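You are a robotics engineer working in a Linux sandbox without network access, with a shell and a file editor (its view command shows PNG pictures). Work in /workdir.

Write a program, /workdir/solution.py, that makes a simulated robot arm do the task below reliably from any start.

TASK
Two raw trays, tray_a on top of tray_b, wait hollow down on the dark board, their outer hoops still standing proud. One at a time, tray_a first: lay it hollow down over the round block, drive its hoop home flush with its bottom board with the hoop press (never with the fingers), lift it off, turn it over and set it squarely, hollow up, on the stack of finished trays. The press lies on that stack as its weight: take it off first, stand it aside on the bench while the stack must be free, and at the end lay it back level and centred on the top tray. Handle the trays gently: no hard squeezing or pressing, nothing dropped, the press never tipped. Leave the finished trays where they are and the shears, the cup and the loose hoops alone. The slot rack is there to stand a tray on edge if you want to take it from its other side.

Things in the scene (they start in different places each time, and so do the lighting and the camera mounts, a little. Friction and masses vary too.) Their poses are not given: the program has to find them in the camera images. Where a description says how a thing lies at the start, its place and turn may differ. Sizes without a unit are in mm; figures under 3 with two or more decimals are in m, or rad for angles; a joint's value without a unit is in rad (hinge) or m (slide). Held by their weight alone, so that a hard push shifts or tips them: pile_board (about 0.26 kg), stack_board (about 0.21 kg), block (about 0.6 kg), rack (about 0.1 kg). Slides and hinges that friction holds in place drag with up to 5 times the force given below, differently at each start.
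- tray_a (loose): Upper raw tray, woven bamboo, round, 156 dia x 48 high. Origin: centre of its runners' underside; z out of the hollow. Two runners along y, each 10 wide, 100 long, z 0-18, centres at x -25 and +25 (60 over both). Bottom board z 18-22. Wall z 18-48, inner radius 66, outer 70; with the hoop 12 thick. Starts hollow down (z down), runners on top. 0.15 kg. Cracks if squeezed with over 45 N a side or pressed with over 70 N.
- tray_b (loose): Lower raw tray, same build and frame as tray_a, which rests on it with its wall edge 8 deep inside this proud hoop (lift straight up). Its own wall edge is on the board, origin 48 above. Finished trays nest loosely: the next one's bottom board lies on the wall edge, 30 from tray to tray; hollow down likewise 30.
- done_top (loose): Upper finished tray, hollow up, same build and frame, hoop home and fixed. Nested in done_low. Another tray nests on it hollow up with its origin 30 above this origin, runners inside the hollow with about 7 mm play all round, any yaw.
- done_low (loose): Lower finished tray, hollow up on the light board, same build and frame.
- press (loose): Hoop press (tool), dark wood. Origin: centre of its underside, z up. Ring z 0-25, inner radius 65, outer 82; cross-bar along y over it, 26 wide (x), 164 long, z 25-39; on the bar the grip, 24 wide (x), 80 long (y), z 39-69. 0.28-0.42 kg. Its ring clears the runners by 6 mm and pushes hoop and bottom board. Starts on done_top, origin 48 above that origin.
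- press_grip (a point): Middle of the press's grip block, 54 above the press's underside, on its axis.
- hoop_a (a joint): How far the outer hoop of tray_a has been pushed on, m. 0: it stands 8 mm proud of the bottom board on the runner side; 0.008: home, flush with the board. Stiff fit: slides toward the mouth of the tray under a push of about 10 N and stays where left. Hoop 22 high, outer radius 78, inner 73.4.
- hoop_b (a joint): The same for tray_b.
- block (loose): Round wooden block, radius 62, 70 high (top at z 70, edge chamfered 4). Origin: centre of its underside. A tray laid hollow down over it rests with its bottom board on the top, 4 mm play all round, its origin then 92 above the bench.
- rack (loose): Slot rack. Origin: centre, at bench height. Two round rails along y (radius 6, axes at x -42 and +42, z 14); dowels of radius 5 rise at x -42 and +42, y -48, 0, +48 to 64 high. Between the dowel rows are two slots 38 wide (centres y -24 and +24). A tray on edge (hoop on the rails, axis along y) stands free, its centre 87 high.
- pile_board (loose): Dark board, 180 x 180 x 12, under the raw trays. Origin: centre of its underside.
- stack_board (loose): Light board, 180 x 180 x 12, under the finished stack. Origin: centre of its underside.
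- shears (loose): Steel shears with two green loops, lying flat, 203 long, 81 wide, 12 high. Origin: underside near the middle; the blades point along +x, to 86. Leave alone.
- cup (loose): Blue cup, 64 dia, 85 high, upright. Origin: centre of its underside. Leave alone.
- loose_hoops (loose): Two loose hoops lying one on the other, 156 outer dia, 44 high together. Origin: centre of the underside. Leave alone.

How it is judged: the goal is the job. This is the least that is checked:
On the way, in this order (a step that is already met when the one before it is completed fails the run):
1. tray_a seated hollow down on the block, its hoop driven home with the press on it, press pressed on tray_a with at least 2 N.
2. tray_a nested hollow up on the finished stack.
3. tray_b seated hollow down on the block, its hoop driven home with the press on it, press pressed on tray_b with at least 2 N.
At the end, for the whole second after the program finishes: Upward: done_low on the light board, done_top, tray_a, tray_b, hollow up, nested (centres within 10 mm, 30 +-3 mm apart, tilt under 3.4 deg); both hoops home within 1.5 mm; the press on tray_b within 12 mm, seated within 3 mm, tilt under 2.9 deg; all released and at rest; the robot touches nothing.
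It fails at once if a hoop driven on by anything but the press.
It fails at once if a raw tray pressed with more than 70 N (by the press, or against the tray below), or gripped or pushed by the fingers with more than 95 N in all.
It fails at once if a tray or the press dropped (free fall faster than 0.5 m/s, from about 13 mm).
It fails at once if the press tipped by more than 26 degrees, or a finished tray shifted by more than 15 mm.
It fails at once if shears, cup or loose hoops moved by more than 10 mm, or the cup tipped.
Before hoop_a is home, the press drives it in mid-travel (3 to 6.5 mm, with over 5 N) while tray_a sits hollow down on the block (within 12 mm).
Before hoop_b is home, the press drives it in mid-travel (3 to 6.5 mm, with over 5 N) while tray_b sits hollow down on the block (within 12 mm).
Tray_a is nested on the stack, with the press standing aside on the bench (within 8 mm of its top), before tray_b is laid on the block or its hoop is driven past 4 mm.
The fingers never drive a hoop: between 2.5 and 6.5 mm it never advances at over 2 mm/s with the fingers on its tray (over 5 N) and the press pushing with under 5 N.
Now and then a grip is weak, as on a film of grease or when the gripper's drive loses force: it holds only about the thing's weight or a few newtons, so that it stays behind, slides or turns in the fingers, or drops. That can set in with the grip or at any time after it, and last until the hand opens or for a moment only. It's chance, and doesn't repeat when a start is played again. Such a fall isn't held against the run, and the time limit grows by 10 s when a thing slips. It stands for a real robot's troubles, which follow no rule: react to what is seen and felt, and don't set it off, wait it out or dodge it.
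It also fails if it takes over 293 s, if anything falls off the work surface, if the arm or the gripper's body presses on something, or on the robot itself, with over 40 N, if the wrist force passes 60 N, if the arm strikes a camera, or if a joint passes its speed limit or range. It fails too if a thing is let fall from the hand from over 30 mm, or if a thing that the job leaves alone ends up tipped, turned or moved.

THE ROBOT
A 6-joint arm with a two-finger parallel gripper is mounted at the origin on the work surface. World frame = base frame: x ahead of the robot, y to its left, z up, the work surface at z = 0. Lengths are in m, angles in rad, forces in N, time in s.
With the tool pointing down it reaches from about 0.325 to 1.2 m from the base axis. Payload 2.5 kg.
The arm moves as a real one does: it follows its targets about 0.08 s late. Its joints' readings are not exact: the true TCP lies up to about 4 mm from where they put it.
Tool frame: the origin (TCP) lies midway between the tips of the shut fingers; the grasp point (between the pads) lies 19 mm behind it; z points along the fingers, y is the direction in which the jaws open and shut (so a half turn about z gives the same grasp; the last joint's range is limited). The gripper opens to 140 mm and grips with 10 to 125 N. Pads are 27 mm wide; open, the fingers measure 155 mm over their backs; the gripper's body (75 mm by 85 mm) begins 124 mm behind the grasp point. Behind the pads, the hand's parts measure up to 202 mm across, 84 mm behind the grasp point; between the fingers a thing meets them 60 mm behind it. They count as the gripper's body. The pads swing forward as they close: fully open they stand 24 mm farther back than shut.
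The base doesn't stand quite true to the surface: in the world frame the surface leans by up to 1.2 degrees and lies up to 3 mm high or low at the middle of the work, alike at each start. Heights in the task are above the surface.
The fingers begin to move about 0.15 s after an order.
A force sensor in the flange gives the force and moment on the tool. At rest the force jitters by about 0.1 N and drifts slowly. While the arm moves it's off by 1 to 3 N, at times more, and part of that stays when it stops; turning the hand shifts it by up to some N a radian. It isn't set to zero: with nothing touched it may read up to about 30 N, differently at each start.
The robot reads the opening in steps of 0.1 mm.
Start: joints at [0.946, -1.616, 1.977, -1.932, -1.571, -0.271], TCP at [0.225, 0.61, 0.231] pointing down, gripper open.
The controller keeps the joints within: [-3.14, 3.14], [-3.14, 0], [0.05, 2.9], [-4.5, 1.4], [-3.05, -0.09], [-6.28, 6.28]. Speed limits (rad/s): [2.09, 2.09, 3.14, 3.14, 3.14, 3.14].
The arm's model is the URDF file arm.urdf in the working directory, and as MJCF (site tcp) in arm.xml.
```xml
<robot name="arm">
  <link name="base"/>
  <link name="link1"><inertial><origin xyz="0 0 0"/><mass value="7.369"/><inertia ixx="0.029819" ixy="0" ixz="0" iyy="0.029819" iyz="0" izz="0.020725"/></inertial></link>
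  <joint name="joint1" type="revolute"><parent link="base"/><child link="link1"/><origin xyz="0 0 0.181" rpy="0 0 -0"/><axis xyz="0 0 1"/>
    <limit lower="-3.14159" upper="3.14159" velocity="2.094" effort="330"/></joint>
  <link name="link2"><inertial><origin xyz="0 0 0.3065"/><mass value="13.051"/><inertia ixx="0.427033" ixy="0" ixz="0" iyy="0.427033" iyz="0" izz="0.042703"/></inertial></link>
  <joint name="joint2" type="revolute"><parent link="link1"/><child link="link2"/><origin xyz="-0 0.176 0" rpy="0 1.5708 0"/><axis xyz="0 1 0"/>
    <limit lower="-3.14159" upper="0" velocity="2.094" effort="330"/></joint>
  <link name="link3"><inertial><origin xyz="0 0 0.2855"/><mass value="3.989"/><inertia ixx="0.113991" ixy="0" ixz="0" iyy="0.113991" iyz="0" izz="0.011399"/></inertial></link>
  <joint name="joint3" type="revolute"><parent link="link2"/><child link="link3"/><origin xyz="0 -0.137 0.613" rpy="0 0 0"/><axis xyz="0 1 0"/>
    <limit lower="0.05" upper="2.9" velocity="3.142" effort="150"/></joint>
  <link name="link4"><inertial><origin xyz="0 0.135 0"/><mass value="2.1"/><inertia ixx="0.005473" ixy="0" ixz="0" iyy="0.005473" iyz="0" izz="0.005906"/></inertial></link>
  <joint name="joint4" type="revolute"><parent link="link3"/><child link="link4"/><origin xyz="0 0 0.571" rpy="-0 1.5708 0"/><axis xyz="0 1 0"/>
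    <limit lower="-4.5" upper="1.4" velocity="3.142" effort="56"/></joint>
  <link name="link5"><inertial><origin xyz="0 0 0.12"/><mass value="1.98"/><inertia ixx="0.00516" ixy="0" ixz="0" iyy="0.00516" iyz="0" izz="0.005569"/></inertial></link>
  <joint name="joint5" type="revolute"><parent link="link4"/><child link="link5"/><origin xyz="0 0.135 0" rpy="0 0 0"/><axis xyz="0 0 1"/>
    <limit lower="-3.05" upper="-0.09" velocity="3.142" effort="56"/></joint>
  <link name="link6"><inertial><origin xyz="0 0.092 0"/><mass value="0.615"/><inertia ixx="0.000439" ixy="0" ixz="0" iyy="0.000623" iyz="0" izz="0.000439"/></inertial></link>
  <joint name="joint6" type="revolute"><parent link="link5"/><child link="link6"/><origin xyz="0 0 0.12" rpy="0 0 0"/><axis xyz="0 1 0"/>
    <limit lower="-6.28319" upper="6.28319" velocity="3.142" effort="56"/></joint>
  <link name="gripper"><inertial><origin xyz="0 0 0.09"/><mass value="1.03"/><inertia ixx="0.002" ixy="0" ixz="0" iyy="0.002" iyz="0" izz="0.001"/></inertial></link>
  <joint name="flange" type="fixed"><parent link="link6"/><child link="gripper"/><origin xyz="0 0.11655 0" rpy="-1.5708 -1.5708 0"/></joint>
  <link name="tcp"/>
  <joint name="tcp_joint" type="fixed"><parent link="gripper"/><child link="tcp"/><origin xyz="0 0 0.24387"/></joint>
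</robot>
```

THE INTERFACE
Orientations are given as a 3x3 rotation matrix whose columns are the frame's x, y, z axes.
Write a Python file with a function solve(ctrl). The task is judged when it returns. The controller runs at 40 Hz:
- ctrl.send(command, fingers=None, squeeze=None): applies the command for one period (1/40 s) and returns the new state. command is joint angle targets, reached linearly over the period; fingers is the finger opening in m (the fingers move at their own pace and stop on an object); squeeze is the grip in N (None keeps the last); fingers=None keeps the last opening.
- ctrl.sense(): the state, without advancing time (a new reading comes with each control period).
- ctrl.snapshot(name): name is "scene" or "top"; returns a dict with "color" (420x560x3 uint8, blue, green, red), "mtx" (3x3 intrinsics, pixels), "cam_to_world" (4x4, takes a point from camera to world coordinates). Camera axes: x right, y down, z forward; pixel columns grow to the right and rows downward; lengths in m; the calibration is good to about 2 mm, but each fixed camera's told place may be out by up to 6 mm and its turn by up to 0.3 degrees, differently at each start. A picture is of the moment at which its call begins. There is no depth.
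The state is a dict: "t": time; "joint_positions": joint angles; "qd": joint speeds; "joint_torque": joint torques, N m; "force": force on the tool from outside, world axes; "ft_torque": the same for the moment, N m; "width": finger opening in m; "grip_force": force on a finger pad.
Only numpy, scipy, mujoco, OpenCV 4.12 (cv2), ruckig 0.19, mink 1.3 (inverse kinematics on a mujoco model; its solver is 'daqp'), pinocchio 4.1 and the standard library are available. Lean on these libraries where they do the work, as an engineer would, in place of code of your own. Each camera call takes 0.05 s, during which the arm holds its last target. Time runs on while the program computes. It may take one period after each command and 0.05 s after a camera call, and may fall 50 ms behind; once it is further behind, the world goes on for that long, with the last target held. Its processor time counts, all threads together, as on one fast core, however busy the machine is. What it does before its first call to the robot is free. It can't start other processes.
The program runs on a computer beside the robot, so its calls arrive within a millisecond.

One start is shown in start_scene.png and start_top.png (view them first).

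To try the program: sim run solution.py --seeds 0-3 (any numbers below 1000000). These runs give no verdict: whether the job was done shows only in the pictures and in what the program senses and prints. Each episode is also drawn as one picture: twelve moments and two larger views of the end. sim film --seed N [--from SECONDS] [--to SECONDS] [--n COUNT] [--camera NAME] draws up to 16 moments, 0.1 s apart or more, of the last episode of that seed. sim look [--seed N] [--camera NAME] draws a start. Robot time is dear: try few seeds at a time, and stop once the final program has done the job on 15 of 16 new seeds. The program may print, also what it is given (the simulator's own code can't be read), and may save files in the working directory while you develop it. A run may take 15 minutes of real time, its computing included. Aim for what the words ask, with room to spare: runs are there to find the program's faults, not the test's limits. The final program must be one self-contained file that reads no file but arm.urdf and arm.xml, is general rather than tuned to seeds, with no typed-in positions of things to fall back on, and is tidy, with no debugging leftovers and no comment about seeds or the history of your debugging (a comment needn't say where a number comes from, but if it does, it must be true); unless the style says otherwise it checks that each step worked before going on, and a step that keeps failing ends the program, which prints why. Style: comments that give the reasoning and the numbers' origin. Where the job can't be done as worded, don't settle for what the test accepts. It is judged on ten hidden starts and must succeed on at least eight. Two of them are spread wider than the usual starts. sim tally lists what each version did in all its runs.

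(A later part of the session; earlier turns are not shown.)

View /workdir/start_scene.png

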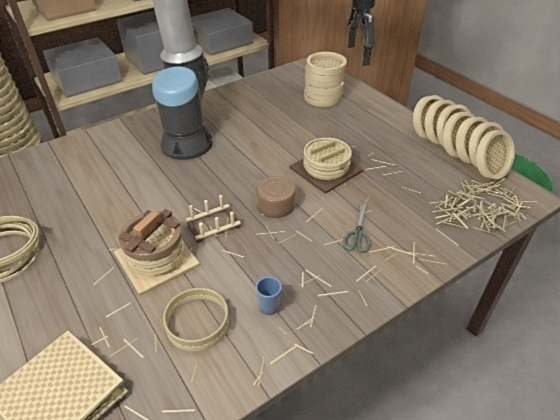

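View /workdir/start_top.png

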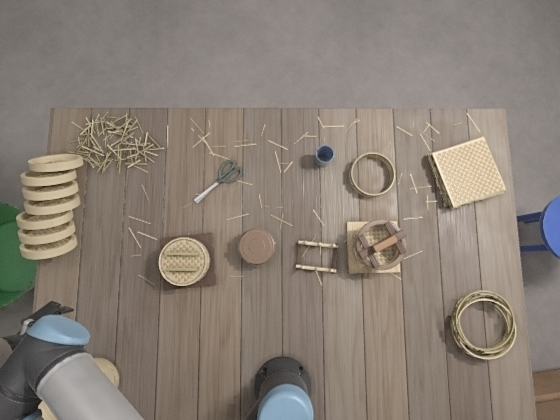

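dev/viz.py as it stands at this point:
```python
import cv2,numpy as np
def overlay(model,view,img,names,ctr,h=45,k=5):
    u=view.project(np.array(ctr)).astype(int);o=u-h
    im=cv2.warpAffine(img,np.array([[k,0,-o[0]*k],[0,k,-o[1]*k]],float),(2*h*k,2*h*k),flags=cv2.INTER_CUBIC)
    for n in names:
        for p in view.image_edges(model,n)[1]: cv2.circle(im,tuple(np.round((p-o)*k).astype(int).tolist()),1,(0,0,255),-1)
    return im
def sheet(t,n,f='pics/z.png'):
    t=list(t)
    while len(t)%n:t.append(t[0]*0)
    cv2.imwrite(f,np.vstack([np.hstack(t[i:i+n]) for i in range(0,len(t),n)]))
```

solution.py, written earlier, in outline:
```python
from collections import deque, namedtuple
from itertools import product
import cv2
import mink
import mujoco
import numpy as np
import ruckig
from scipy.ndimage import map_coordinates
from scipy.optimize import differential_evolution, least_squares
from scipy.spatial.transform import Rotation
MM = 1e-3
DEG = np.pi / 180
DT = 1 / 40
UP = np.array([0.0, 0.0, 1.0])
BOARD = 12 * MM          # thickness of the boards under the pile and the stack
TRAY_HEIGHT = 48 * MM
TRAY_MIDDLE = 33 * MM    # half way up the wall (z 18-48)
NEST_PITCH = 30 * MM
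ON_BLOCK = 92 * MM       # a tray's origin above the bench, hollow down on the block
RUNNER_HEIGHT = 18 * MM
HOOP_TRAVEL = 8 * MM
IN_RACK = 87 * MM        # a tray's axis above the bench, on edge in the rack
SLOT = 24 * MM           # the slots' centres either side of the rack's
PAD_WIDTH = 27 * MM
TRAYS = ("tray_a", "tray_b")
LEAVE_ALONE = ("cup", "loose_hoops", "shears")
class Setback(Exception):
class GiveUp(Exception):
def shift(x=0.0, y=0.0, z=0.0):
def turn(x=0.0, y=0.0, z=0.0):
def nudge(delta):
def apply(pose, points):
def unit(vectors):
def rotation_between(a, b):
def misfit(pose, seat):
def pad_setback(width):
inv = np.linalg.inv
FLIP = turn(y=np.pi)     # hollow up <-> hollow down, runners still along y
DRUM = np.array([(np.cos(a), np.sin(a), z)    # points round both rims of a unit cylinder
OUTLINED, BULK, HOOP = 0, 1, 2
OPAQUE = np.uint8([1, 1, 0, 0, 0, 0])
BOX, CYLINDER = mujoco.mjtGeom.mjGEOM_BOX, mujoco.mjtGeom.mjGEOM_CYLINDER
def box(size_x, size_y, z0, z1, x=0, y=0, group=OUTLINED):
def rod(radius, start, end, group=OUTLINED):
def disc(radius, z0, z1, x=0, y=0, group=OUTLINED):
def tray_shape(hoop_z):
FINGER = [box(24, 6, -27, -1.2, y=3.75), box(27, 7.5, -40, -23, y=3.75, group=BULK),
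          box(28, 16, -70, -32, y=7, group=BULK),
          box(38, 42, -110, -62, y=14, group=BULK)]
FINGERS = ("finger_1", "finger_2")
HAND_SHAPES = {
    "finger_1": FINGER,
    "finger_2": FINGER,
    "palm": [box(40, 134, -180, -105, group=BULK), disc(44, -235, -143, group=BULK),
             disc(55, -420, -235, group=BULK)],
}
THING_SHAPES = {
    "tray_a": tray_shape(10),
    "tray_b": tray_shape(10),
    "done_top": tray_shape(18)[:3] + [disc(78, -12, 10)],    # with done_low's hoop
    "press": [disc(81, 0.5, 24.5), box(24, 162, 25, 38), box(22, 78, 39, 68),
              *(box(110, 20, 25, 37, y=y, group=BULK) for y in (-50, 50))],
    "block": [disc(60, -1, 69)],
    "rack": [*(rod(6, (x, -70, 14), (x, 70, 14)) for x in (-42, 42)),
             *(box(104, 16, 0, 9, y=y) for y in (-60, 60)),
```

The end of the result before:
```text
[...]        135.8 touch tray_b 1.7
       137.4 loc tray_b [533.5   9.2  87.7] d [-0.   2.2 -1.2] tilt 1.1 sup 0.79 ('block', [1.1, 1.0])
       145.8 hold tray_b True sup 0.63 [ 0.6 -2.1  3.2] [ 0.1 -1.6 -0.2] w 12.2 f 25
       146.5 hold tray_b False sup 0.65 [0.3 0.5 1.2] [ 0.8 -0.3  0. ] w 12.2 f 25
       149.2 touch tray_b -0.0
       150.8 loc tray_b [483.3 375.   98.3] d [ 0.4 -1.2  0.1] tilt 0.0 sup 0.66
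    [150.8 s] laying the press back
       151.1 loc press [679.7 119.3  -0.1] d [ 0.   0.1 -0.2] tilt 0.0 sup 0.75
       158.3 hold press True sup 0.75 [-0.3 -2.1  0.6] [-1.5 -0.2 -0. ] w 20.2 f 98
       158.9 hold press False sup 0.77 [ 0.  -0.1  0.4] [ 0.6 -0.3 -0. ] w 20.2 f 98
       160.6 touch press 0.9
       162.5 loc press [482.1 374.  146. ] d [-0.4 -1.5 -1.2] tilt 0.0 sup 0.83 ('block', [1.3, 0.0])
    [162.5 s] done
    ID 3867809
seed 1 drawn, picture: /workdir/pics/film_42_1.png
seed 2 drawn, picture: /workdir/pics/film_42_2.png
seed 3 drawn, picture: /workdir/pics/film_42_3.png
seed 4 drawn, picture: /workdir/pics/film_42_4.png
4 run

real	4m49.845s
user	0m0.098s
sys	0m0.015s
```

```bash
cd /workdir; sim tally | tail -2; cat > dev/tr.py <<'E'
import sys,pickle,numpy as np,mujoco
np.set_printoptions(precision=1,suppress=True,linewidth=170)
m=mujoco.MjModel.from_xml_path('arm.xml');d=mujoco.MjData(m)
S=np.array(pickle.load(open(f'data/r{sys.argv[1]}.pkl','rb'))['states']);a,b,k=map(float,sys.argv[2:5])
S=S[(S[:,0]>=a)&(S[:,0]<=b)]
for r in S[::int(k)]:
    d.qpos[:]=r[1:7];mujoco.mj_kinematics(m,d);print('%.2f'%r[0],d.site_xpos[0]*1e3,'F',r[7:10]-S[:4,7:10].mean(0),'w %.1f g %.1f'%(r[13]*1e3,r[14]))
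E
python3 dev/tr.py 1 27.9 31.5 3; echo; python3 dev/tr.py 1 33 35 4;echo; python3 dev/tr.py 1 46.4 52.2 6; echo; python3 dev/tr.py 1 77.6 81 4
```

```text
version 6, dev/test.py: 4 runs, on seeds 1-4; peak wrist force 18 N, highest fall 0 mm, largest shift of a thing to be left alone 13 mm
The program as it stands hasn't run.
27.90 [518.8 377.9  86.4] F [ 0.2  0.  -0.2] w 78.0 g 0.0
27.98 [518.8 377.9  84.5] F [-0.   0.   0.1] w 78.0 g 0.0
28.05 [518.8 377.9  82.7] F [0.5 0.1 0. ] w 78.0 g 0.0
28.12 [518.8 377.8  80.8] F [0.5 0.1 0.3] w 78.0 g 0.0
28.20 [518.8 377.8  78.9] F [ 0.2  0.4 -0.1] w 78.0 g 0.0
28.27 [518.8 377.8  77.1] F [ 0.2 -0.7 -0. ] w 78.0 g 0.0
28.35 [518.8 377.7  75.2] F [ 0.6 -0.2  0. ] w 78.0 g 0.0
28.43 [518.8 377.7  73.3] F [-0.1 -0.6  0.1] w 78.0 g 0.0
28.50 [518.8 377.7  71.5] F [0.6 0.  0.4] w 78.0 g 0.0
28.57 [518.7 377.7  69.9] F [ 0.1 -0.2 -0.3] w 78.0 g 0.0
28.65 [518.7 377.7  69.5] F [-0.1 -0.1 -0.1] w 78.0 g 0.0
28.73 [518.7 377.7  69.6] F [-0.2 -0.  -0.2] w 75.2 g 0.0
28.80 [518.8 377.7  69.6] F [-0.  0. -0.] w 72.2 g 0.0
28.88 [518.8 377.7  69.6] F [ 0.  -0.  -0.3] w 69.2 g 0.0
28.95 [518.8 377.7  69.6] F [ 0.2  0.1 -0.1] w 66.2 g 0.0
29.02 [518.8 377.7  69.6] F [ 0.2  0.3 -0.1] w 63.1 g 0.0
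29.10 [518.8 377.7  69.6] F [-0.2 -0.6  0.6] w 60.2 g 0.5
29.18 [519.1 377.8  69.9] F [-0.9 -0.1  4.4] w 58.5 g 29.6
29.25 [519.1 377.8  70. ] F [-0.5  0.   4.9] w 58.5 g 29.7
29.32 [519.1 377.8  69.9] F [-0.5 -0.1  4.4] w 58.5 g 29.7
29.40 [519.1 377.8  69.9] F [-0.5  0.   4.6] w 58.5 g 29.7
29.48 [519.1 377.8  69.9] F [-0.7  0.1  4.7] w 58.5 g 29.7
29.55 [519.1 377.8  69.9] F [-0.5  0.2  4.8] w 58.5 g 29.7
29.62 [519.1 377.8  70. ] F [0.1 0.3 3.3] w 58.5 g 29.6
29.70 [518.7 377.7  70.4] F [ 0.4  0.2 -2.9] w 58.4 g 30.2
29.77 [518.4 377.5  73.5] F [-1.   0.2 -3. ] w 58.4 g 30.2
29.85 [518.3 377.5  80.5] F [ 0.7 -0.  -2.6] w 58.4 g 30.2
29.93 [518.5 377.6  89.6] F [ 0.4 -0.6 -1.3] w 58.4 g 30.2
30.00 [518.8 377.7  97.9] F [ 0.9  0.4 -1.1] w 59.2 g 14.6
30.07 [519.  377.1 103.1] F [ 0.5  0.7 -0.7] w 57.8 g 38.3
30.15 [519.3 373.9 104.8] F [-0.3  1.3 -1.2] w 57.8 g 38.2
30.23 [519.7 367.1 105.4] F [ 0.2  1.4 -1.8] w 57.8 g 38.2
30.30 [520.5 356.3 106. ] F [ 0.6  1.8 -1.3] w 57.8 g 38.2
30.38 [521.9 341.5 107.1] F [ 0.9  1.1 -1.5] w 57.8 g 38.2
30.45 [523.6 323.  108.4] F [ 0.9 -0.1 -1.6] w 57.8 g 38.2
30.52 [525.5 302.2 110. ] F [-0.2 -1.9 -2.3] w 57.8 g 38.2
30.60 [527.4 280.8 111.5] F [ 1.2 -1.3 -1.2] w 57.8 g 38.2
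30.68 [529.4 259.3 113.1] F [ 0.2 -1.3 -1.1] w 57.8 g 38.2
30.75 [531.3 237.9 114.7] F [-2.1 -2.3 -2.3] w 57.8 g 38.2
30.82 [533.2 216.5 116.2] F [-0.7 -3.2 -1.8] w 57.8 g 38.2
30.90 [535.1 195.8 117.8] F [-0.4 -3.7 -0.5] w 57.8 g 38.2
30.98 [536.7 177.6 119. ] F [ 0.2 -4.6 -2.5] w 57.8 g 38.2
31.05 [538.  163.2 120.1] F [-0.9 -3.2 -1.8] w 57.8 g 38.2
31.12 [538.9 152.7 120.9] F [-0.3 -4.9 -2.2] w 57.8 g 38.2
31.20 [539.5 146.2 121.3] F [-0.6 -3.5 -1.4] w 57.8 g 38.2
31.27 [539.7 143.4 121.5] F [-0.6 -4.2 -1.1] w 57.8 g 38.2
31.35 [539.7 142.8 121.6] F [-1.  -3.4 -1.4] w 57.8 g 38.2
31.43 [539.7 142.8 121.5] F [-0.9 -3.4 -1.6] w 57.8 g 38.2
31.50 [539.7 142.8 121.6] F [-1.2 -3.5 -1.5] w 57.8 g 38.2

33.00 [539.8 143.6 111.2] F [-0.1  0.   0.3] w 57.8 g 38.2
33.10 [539.8 143.6 109.5] F [-0.1 -0.1 -0.6] w 57.8 g 38.2
33.20 [539.7 143.6 107.5] F [ 0.3 -0.2 -0.3] w 57.8 g 38.2
33.30 [539.8 143.6 105.5] F [ 0.6 -0.1 -0.1] w 57.8 g 38.2
33.40 [539.7 143.6 103.5] F [ 0.  -0.2 -0.9] w 57.8 g 38.2
33.50 [539.7 143.6 101.5] F [ 0.1  0.1 -0.3] w 57.8 g 38.2
33.60 [539.7 143.6  99.5] F [-0.1  0.  -0.6] w 57.8 g 38.2
33.70 [539.7 143.6  97.5] F [ 0.4  0.5 -0.3] w 57.8 g 38.2
33.80 [539.8 143.6  95.5] F [ 0.5 -0.  -0.5] w 57.8 g 38.2
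33.90 [539.7 143.6  93.5] F [ 0.2 -0.1 -0.5] w 57.8 g 38.2
34.00 [539.7 143.6  91.5] F [ 0.5 -0.6 -0.4] w 57.8 g 38.2
34.10 [539.7 143.6  89.5] F [ 0.1  0.1 -0.7] w 57.8 g 38.2
34.20 [539.7 143.6  87.5] F [-0.  -0.2 -0.6] w 57.8 g 38.2
34.30 [539.7 143.6  85.5] F [-0.1 -0.3 -0.4] w 57.8 g 38.2
34.40 [539.7 143.6  83.5] F [ 0.1 -0.2 -1. ] w 57.8 g 38.2
34.50 [539.7 143.6  81.7] F [ 0.6 -0.1 -0.7] w 57.8 g 38.2
34.60 [539.7 143.6  81. ] F [ 0.  -0.2  1.2] w 57.8 g 38.3
34.70 [539.9 143.6  80.7] F [-0.4 -0.4  3. ] w 57.8 g 38.5
34.80 [539.9 143.6  80.9] F [0.1 0.1 1.5] w 57.8 g 38.4
34.90 [539.8 143.6  80.9] F [ 0.3 -0.1  1. ] w 61.7 g 0.0
35.00 [539.9 143.6  80.9] F [ 0.3 -0.3  1.2] w 67.2 g 0.0

46.41 [538.3 144.5 124. ] F [-0.1  0.1 -0.1] w 20.2 g 97.7
46.56 [538.2 144.5 123.2] F [ 0.  -0.4 -0. ] w 20.2 g 97.7
46.71 [538.2 144.5 122.4] F [ 0.3 -0.5 -0.3] w 20.2 g 97.7
46.86 [538.2 144.5 121.7] F [ 0.4 -0.1 -0.2] w 20.2 g 97.7
47.01 [538.5 144.4 121.2] F [-1.3 -0.1  7. ] w 20.2 g 98.3
47.16 [538.3 144.5 121.5] F [ 0.1 -0.1 -0.3] w 20.2 g 97.7
47.31 [538.3 144.5 121.9] F [ 0.3 -0.4 -0.4] w 20.2 g 97.7
47.46 [538.2 144.5 121.9] F [ 0.4 -0.4  0. ] w 20.2 g 97.7
47.61 [538.3 144.5 121.7] F [ 0.4 -0.5 -0.4] w 20.2 g 97.7
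47.76 [538.3 144.5 121.3] F [-0.3 -0.1  2.3] w 20.2 g 98.0
47.91 [538.6 144.4 121.2] F [-1.6 -0.   8.5] w 20.2 g 98.6
48.06 [538.9 144.5 121. ] F [-2.1 -0.2 11.7] w 20.2 g 99.0
48.21 [538.9 144.5 120.6] F [-1.5  0.  11.6] w 20.2 g 99.0
48.36 [538.9 144.4 120.2] F [-1.8 -0.  11.8] w 20.2 g 99.0
48.51 [538.9 144.5 119.8] F [-1.4 -0.1 11.7] w 20.2 g 99.0
48.66 [538.9 144.5 119.3] F [-1.6 -0.1 11.5] w 20.2 g 99.0
48.81 [538.9 144.5 118.9] F [-1.2 -0.4 11.7] w 20.2 g 99.0
48.96 [538.9 144.4 118.5] F [-1.  -0.4 11.7] w 20.2 g 99.0
49.11 [538.9 144.4 118. ] F [-0.9 -0.5 11.8] w 20.2 g 99.0
49.26 [538.9 144.4 117.6] F [-0.5 -0.2 11.6] w 20.2 g 99.0
49.41 [538.9 144.4 117.2] F [-0.6 -0.5 11.4] w 20.2 g 99.0
49.56 [538.9 144.4 116.7] F [-0.5 -0.5 11.8] w 20.2 g 99.0
49.71 [538.9 144.4 116.3] F [-0.3 -0.8 11.7] w 20.2 g 99.0
49.86 [538.9 144.4 115.8] F [-0.2 -0.8 12.1] w 20.2 g 99.0
50.01 [538.9 144.4 115.4] F [-0.3 -0.6 11.8] w 20.2 g 99.0
50.16 [538.9 144.4 114.9] F [-0.3 -0.8 12.2] w 20.2 g 99.0
50.31 [538.9 144.4 114.6] F [-0.1 -0.5 11.9] w 20.2 g 99.0
50.46 [538.9 144.4 114.4] F [-0.4 -0.6 12. ] w 20.2 g 99.0
50.61 [538.9 144.4 114.2] F [ 0.3 -0.8 12.3] w 20.2 g 99.0
50.76 [538.9 144.4 114.1] F [-0.1 -0.7 11.9] w 20.2 g 99.0
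50.91 [538.9 144.4 113.9] F [-2.1 -0.4 15.9] w 20.2 g 99.3
51.06 [538.9 144.4 113.9] F [-3.5 -0.4 18.2] w 20.2 g 99.5
51.21 [538.9 144.4 113.9] F [-3.9 -0.6 19.1] w 20.2 g 99.7
51.36 [538.9 144.4 113.9] F [-3.7 -0.8 19.8] w 20.2 g 99.8
51.51 [538.9 144.4 113.9] F [-3.5 -0.5 20.2] w 20.2 g 99.9
51.66 [538.9 144.4 113.9] F [-3.2 -0.3 20.4] w 20.2 g 99.9
51.81 [538.9 144.4 113.9] F [-2.9 -0.1 20.2] w 20.2 g 99.9
51.96 [537.6 144.4 115.3] F [-0.7  0.1 -1.9] w 20.2 g 97.7
52.11 [537.4 144.4 130.3] F [-0.1 -0.6 -1.5] w 20.2 g 97.7

77.61 [ 365.3 -131.6  119.9] F [-0.2 -0.2 -0.1] w 32.1 g 0.0
77.71 [ 365.3 -129.4  118.8] F [-0.5 -0.1  0.1] w 32.1 g 0.0
77.81 [ 365.2 -127.2  117.6] F [ 0.1  0.3 -0.4] w 32.1 g 0.0
77.91 [ 365.2 -125.   116.5] F [ 0.4  0.8 -0.3] w 32.1 g 0.0
78.01 [ 365.1 -122.8  115.3] F [-0.3  0.3 -0.5] w 32.1 g 0.0
78.11 [ 365.1 -120.6  114.2] F [-0.5  0.2 -0.4] w 32.1 g 0.0
78.21 [ 365.  -118.7  113.2] F [ 0.   0.8 -0.4] w 32.1 g 0.0
78.31 [ 365.  -118.4  113. ] F [ 0.2  0.2 -0.1] w 31.2 g 0.0
78.41 [ 365.1 -118.4  113. ] F [-0.1  0.4 -0.3] w 27.4 g 0.0
78.51 [ 365.1 -118.4  113. ] F [ 0.2  0.2 -0.2] w 23.7 g 0.0
78.61 [ 365.  -118.4  113. ] F [ 0.2  0.2 -0.2] w 19.7 g 0.0
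78.71 [ 365.1 -118.4  113. ] F [ 0.5  0.2 -0.5] w 16.0 g 0.3
78.81 [ 365.  -118.4  113. ] F [ 0.3  0.6 -1. ] w 12.6 g 13.2
78.91 [ 365.1 -118.4  113. ] F [ 0.2 -0.1 -0. ] w 11.5 g 24.1
79.01 [ 365.1 -118.4  113. ] F [ 0.1  0.2 -0.1] w 11.5 g 24.1
79.11 [ 365.1 -118.4  113. ] F [0.1 0.2 0.1] w 11.5 g 24.1
79.21 [ 365.1 -118.4  113. ] F [0.  0.1 0.1] w 11.5 g 24.1
79.31 [ 365.1 -118.4  113.1] F [ 0.4  0.3 -0.8] w 11.5 g 24.1
79.41 [ 365.  -118.2  115.6] F [-0.4  1.  -3.2] w 11.5 g 24.0
79.51 [ 364.9 -118.2  125.2] F [ 0.1  0.5 -2.8] w 11.5 g 23.9
79.61 [ 365.  -118.2  142.3] F [ 0.4 -0.1 -1.6] w 11.5 g 24.1
79.71 [ 365.1 -118.4  162. ] F [ 1.6  0.6 -0.2] w 11.5 g 24.0
79.81 [ 365.2 -118.7  178.2] F [ 0.2  0.1 -1.5] w 11.5 g 24.0
79.91 [ 366.  -120.   186.4] F [-0.8  1.  -1.9] w 11.5 g 24.0
80.01 [ 368.9 -124.4  188.1] F [-0.1  1.3 -1.8] w 11.5 g 24.1
80.11 [ 374.3 -132.4  188.1] F [-0.3  0.1 -1.5] w 11.5 g 24.1
80.21 [ 382.2 -144.3  188. ] F [-0.7  0.4 -1.7] w 11.5 g 24.2
80.31 [ 391.7 -158.8  188.1] F [-1.2  1.1 -0.9] w 11.5 g 24.3
80.41 [ 401.8 -173.8  188.2] F [-0.3 -0.  -0.3] w 11.5 g 24.5
80.51 [ 411.8 -188.7  188.3] F [ 0.9  0.6 -0.4] w 11.5 g 24.6
80.61 [ 421.8 -203.7  188.3] F [ 0.3 -1.3  2.2] w 11.5 g 24.7
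80.71 [ 431.8 -218.7  188.3] F [-0.6  0.4  2.9] w 11.5 g 24.9
80.81 [ 441.8 -233.7  188.3] F [-0.9  0.5  2.1] w 11.5 g 25.0
80.91 [ 451.9 -248.7  188.3] F [-0.6  0.5  1.9] w 11.5 g 25.1
```

```bash
cd /workdir; cat > dev/rec.py <<'E'
import sys,pickle;sys.path[:0]=['dev','.']
from solution import *;from viz import *
np.set_printoptions(precision=1,suppress=True,linewidth=170)
def load(s): return pickle.load(open(f'data/r{s}.pkl','rb'))
def setup(L,m=None,after=True):
    m=m or Model();m.bench=L['bench']
    if L['gp'].shape==m.mj.geom_pos.shape: m.mj.geom_pos[:]=L['gp']
    for n,P in (L.get('after',L['poses']) if after else L['poses']).items():m[n]=P
    m.set_robot(L['state']['joint_positions'],L['tcp'],L['state']['width']);V=[];I=[]
    for c,x in zip(CAMERAS,L['shots']):
        im=cv2.copyMakeBorder(x['color'],60,40,40,60,cv2.BORDER_CONSTANT,value=(100,110,120));I.append(im);V.append(View(dict(x,color=im),L['cor'][c]))
    return m,V,I
E
cat > dev/t4.py <<'E'
from rec import *
t=[]
for s in map(int,sys.argv[1:]):
  R=load(s);print('seed',s);R0=None
  for L in R['looks']:
    if 'name' not in L or L['name']=='press':continue
    m,V,I=setup(L);n=L['name']
    if m[n][2,2]<-.5 and R0 is not None:continue
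    f=fit_edges(m,V,'rack',m['rack'],standing(.004,.04))
    if R0 is None:R0=f.pose
    D=inv(L['tcp'])@m[n];G=L['in_hand'] if L['in_hand'] is not None else D
    print('%.1f'%L['t'],n,'rack',(inv(R0)@f.pose)[:2,3]*1e3,'%.1f'%(rotation_between(R0,f.pose)[2]/DEG),'%.2f'%f.support,'tray in rack',apply(inv(f.pose)@m[n],[0,0,.033])*1e3,*(['inhand',(inv(G)@D)[:3,3]*1e3,rotation_between(G,D)/DEG,'phi',np.round(np.arctan2(*inv(G)[:2,1])/DEG)] if L['state']['grip_force']>5 else []))
    if s==int(sys.argv[1]) and 60<L['t']<100:t+=[overlay(m,v,i,[n,'rack'],m[n][:3,3],55,4) for v,i in zip(V,I)]
sheet(t,4)
E
python3 dev/t4.py 1 2 3 4; sim film --seed 1 --from 78.3 --to 81.4 --n 12
```

View /workdir/pics/z.png

```text
seed 1
24.6 tray_a rack [0. 0.] 0.0 0.68 tray in rack [  26.2 -544.7   57.5]
67.0 tray_a rack [ 0. -0.] 0.4 0.67 tray in rack [  0.6 -21.  154.9] inhand [-1.2  0.   2.2] [-0.8 -0.1  0.2] phi 90.0
67.6 tray_a rack [-0.1  0.1] 0.3 0.67 tray in rack [ -0.3 -23.3 154.9] inhand [ 0.  0. -0.] [-0.  0. -0.] phi 91.0
73.7 tray_a rack [-0.3  0.6] -0.2 0.65 tray in rack [  1.  -25.5  85.1]
82.1 tray_a rack [0.5 5.9] -3.4 0.67 tray in rack [-175.8  156.3  148.7] inhand [ 1.7 -0.3  4. ] [-2.8  0.6  0.9] phi 120.0
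82.9 tray_a rack [0.5 6.2] -3.2 0.67 tray in rack [-175.3  156.7  144.8] inhand [-0.  0. -0.] [ 0. -0.  0.] phi 121.0
88.1 tray_a rack [0.4 6.1] -3.5 0.68 tray in rack [-176.3  155.7  107. ]
130.9 tray_b rack [0.8 6.1] -3.2 0.67 tray in rack [  0.1 -21.1 154.5] inhand [-0.9 -0.3  2.2] [-1.   0.2  0.4] phi 90.0
131.5 tray_b rack [0.8 6.1] -3.2 0.66 tray in rack [ -0.6 -23.3 154.9] inhand [ 0.  0. -0.] [-0.  0. -0.] phi 91.0
137.7 tray_b rack [0.6 6.1] -3.4 0.66 tray in rack [  0.4 -24.8  84.1]
146.2 tray_b rack [ 1.4 12.1] -6.7 0.74 tray in rack [-185.2  139.3  180.3] inhand [ 1.2 -0.5  3.6] [-2.4 -0.4  0.7] phi 120.0
146.9 tray_b rack [ 1.4 12. ] -6.8 0.78 tray in rack [-185.3  139.7  176.8] inhand [0. 0. 0.] [-0.  0. -0.] phi 121.0
152.6 tray_b rack [ 1.4 12.3] -6.8 0.75 tray in rack [-185.4  139.1  136.2]
seed 2
23.2 tray_a rack [-0. -0.] 0.0 0.71 tray in rack [  67.1 -221.5   58.5]
65.7 tray_a rack [-0.1  0.1] -0.3 0.64 tray in rack [  0.7  26.7 155.6] inhand [-0.2  0.4  3.2] [-0.2  0.4  0.9] phi -90.0
66.3 tray_a rack [0.1 0. ] -0.3 0.61 tray in rack [ -0.1  23.6 154.9] inhand [-0. -0. -0.] [0. 0. 0.] phi -90.0
72.0 tray_a rack [ 0.2 -0.3] -0.0 0.65 tray in rack [-0.4 24.4 87.5]
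80.5 tray_a rack [0.8 1.5] 0.4 0.74 tray in rack [  3.  431.7 146.9] inhand [-0.6 -2.   2. ] [-0.3  0.9 -0.4] phi -105.0
81.1 tray_a rack [0.8 1.6] 0.4 0.74 tray in rack [  2.8 430.2 144.9] inhand [ 0.  0. -0.] [0. 0. 0.] phi -105.0
86.4 tray_a rack [0.7 1.8] 0.4 0.72 tray in rack [  2.9 431.8 105.4]
128.7 tray_b rack [0.5 0.6] 0.4 0.63 tray in rack [  0.6  27.  155.5] inhand [-0.1  0.4  3. ] [-0.6  0.3  0.5] phi -90.0
129.3 tray_b rack [0.5 0.3] 0.1 0.58 tray in rack [ -0.1  24.3 154.9] inhand [0. 0. 0.] [ 0. -0. -0.] phi -90.0
135.0 tray_b rack [0.6 1.3] 0.8 0.70 tray in rack [-0.7 23.4 87.8]
143.4 tray_b rack [0.6 2.2] 0.6 0.72 tray in rack [  4.6 432.9 176.8] inhand [-0.3 -2.4  1.5] [-0.1  0.7 -0.5] phi -105.0
144.0 tray_b rack [0.7 2.1] 0.7 0.73 tray in rack [  4.7 431.1 175.3] inhand [ 0. -0.  0.] [-0. -0. -0.] phi -105.0
149.3 tray_b rack [0.7 2. ] 0.8 0.69 tray in rack [  6.2 432.7 135.5]
seed 3
23.8 tray_a rack [0. 0.] 0.0 0.73 tray in rack [  52.9 -193.8   55.5]
67.1 tray_a rack [-0.   0.7] 0.2 0.66 tray in rack [ -0.3  19.6 154.9] inhand [-0.5  0.9  4. ] [-0.4  1.4 -0.1] phi 90.0
67.8 tray_a rack [0.1 0.1] -0.1 0.67 tray in rack [ -1.   24.2 154.9] inhand [0. 0. 0.] [-0.  0. -0.] phi 90.0
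73.8 tray_a rack [-0.1  1.8] -0.3 0.69 tray in rack [ 1.3 23.9 85.4]
82.8 tray_a rack [ 0.9 -1.6] 0.6 0.71 tray in rack [-38.3 397.8 146.6] inhand [1.4 0.2 1.8] [-0.8 -2.4 -0.7] phi 75.0
83.6 tray_a rack [ 0.9 -1.5] 0.6 0.70 tray in rack [-37.6 399.1 144.9] inhand [-0.  0. -0.] [ 0. -0.  0.] phi 75.0
87.4 tray_a rack [ 1.  -1.7] 0.6 0.71 tray in rack [-37.7 398.5 107.3]
130.6 tray_b rack [0.9 0.6] 0.6 0.72 tray in rack [ -0.7  16.9 155.2] inhand [-0.4  0.6  4.3] [-1.2  1.4 -0.1] phi 90.0
131.3 tray_b rack [ 0.9 -0.2] 0.6 0.73 tray in rack [ -0.6  21.9 154.9] inhand [0. 0. 0.] [-0.  0. -0.] phi 89.0
137.4 tray_b rack [1.  0.3] 0.2 0.65 tray in rack [ 0.6 23.5 86. ]
146.2 tray_b rack [ 1.5 -1.8] 0.6 0.72 tray in rack [-38.5 399.  177.2] inhand [ 0. -0. -0.] [ 0.  0. -0.] phi 75.0
150.5 tray_b rack [ 1.5 -2.2] 0.7 0.72 tray in rack [-38.6 397.  136.1]
seed 4
24.5 tray_a rack [ 0. -0.] 0.0 0.67 tray in rack [ -31.8 -295.8   57.4]
67.4 tray_a rack [ 0.1 -0.4] -0.0 0.66 tray in rack [ -0.7  20.4 156.1] inhand [ 1.2 -0.8  3.1] [-0.3 -1.   0.4] phi -90.0
68.0 tray_a rack [ 0.1 -0.2] 0.1 0.67 tray in rack [  0.7  23.3 154.9] inhand [0. 0. 0.] [ 0. -0.  0.] phi -90.0
73.4 tray_a rack [ 0.3 -0.7] -0.2 0.68 tray in rack [ 0.7 26.4 88.1]
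81.9 tray_a rack [-0.2 -0.7] -0.4 0.66 tray in rack [ 30.1 425.1 147.2] inhand [ 0.9 -3.1  2.4] [-0.8 -0.4  1. ] phi 90.0
82.6 tray_a rack [-0.1 -0.8] -0.4 0.67 tray in rack [ 31.3 427.9 144.9] inhand [-0. -0. -0.] [-0.  0.  0.] phi 90.0
87.0 tray_a rack [-0.1 -0.7] -0.4 0.69 tray in rack [ 30.  428.1 105.3]
131.3 tray_b rack [-0.  -1.3] -0.3 0.67 tray in rack [ -0.8  20.1 155.7] inhand [-1.1  0.3  3.5] [ 0.1 -1.   0.4] phi 90.0
131.9 tray_b rack [-0.1 -0.9] -0.3 0.69 tray in rack [  0.6  23.2 154.8] inhand [ 0. -0.  0.] [ 0. -0. -0.] phi 90.0
137.4 tray_b rack [ 0.  -1.2] -0.6 0.70 tray in rack [ 0.5 26.4 88.2]
145.8 tray_b rack [-0.6 -1. ] -0.6 0.67 tray in rack [ 28.3 425.9 178.2] inhand [-0.9  2.   3.2] [-1.2  0.3  1. ] phi -90.0
146.5 tray_b rack [-0.6 -0.9] -0.6 0.69 tray in rack [ 29.1 427.8 175.1] inhand [ 0. -0. -0.] [-0.  0. -0.] phi -90.0
150.8 tray_b rack [-0.6 -1.1] -0.6 0.65 tray in rack [ 29.2 427.3 135.3]
picture: /workdir/pics/part_1_1.png
```

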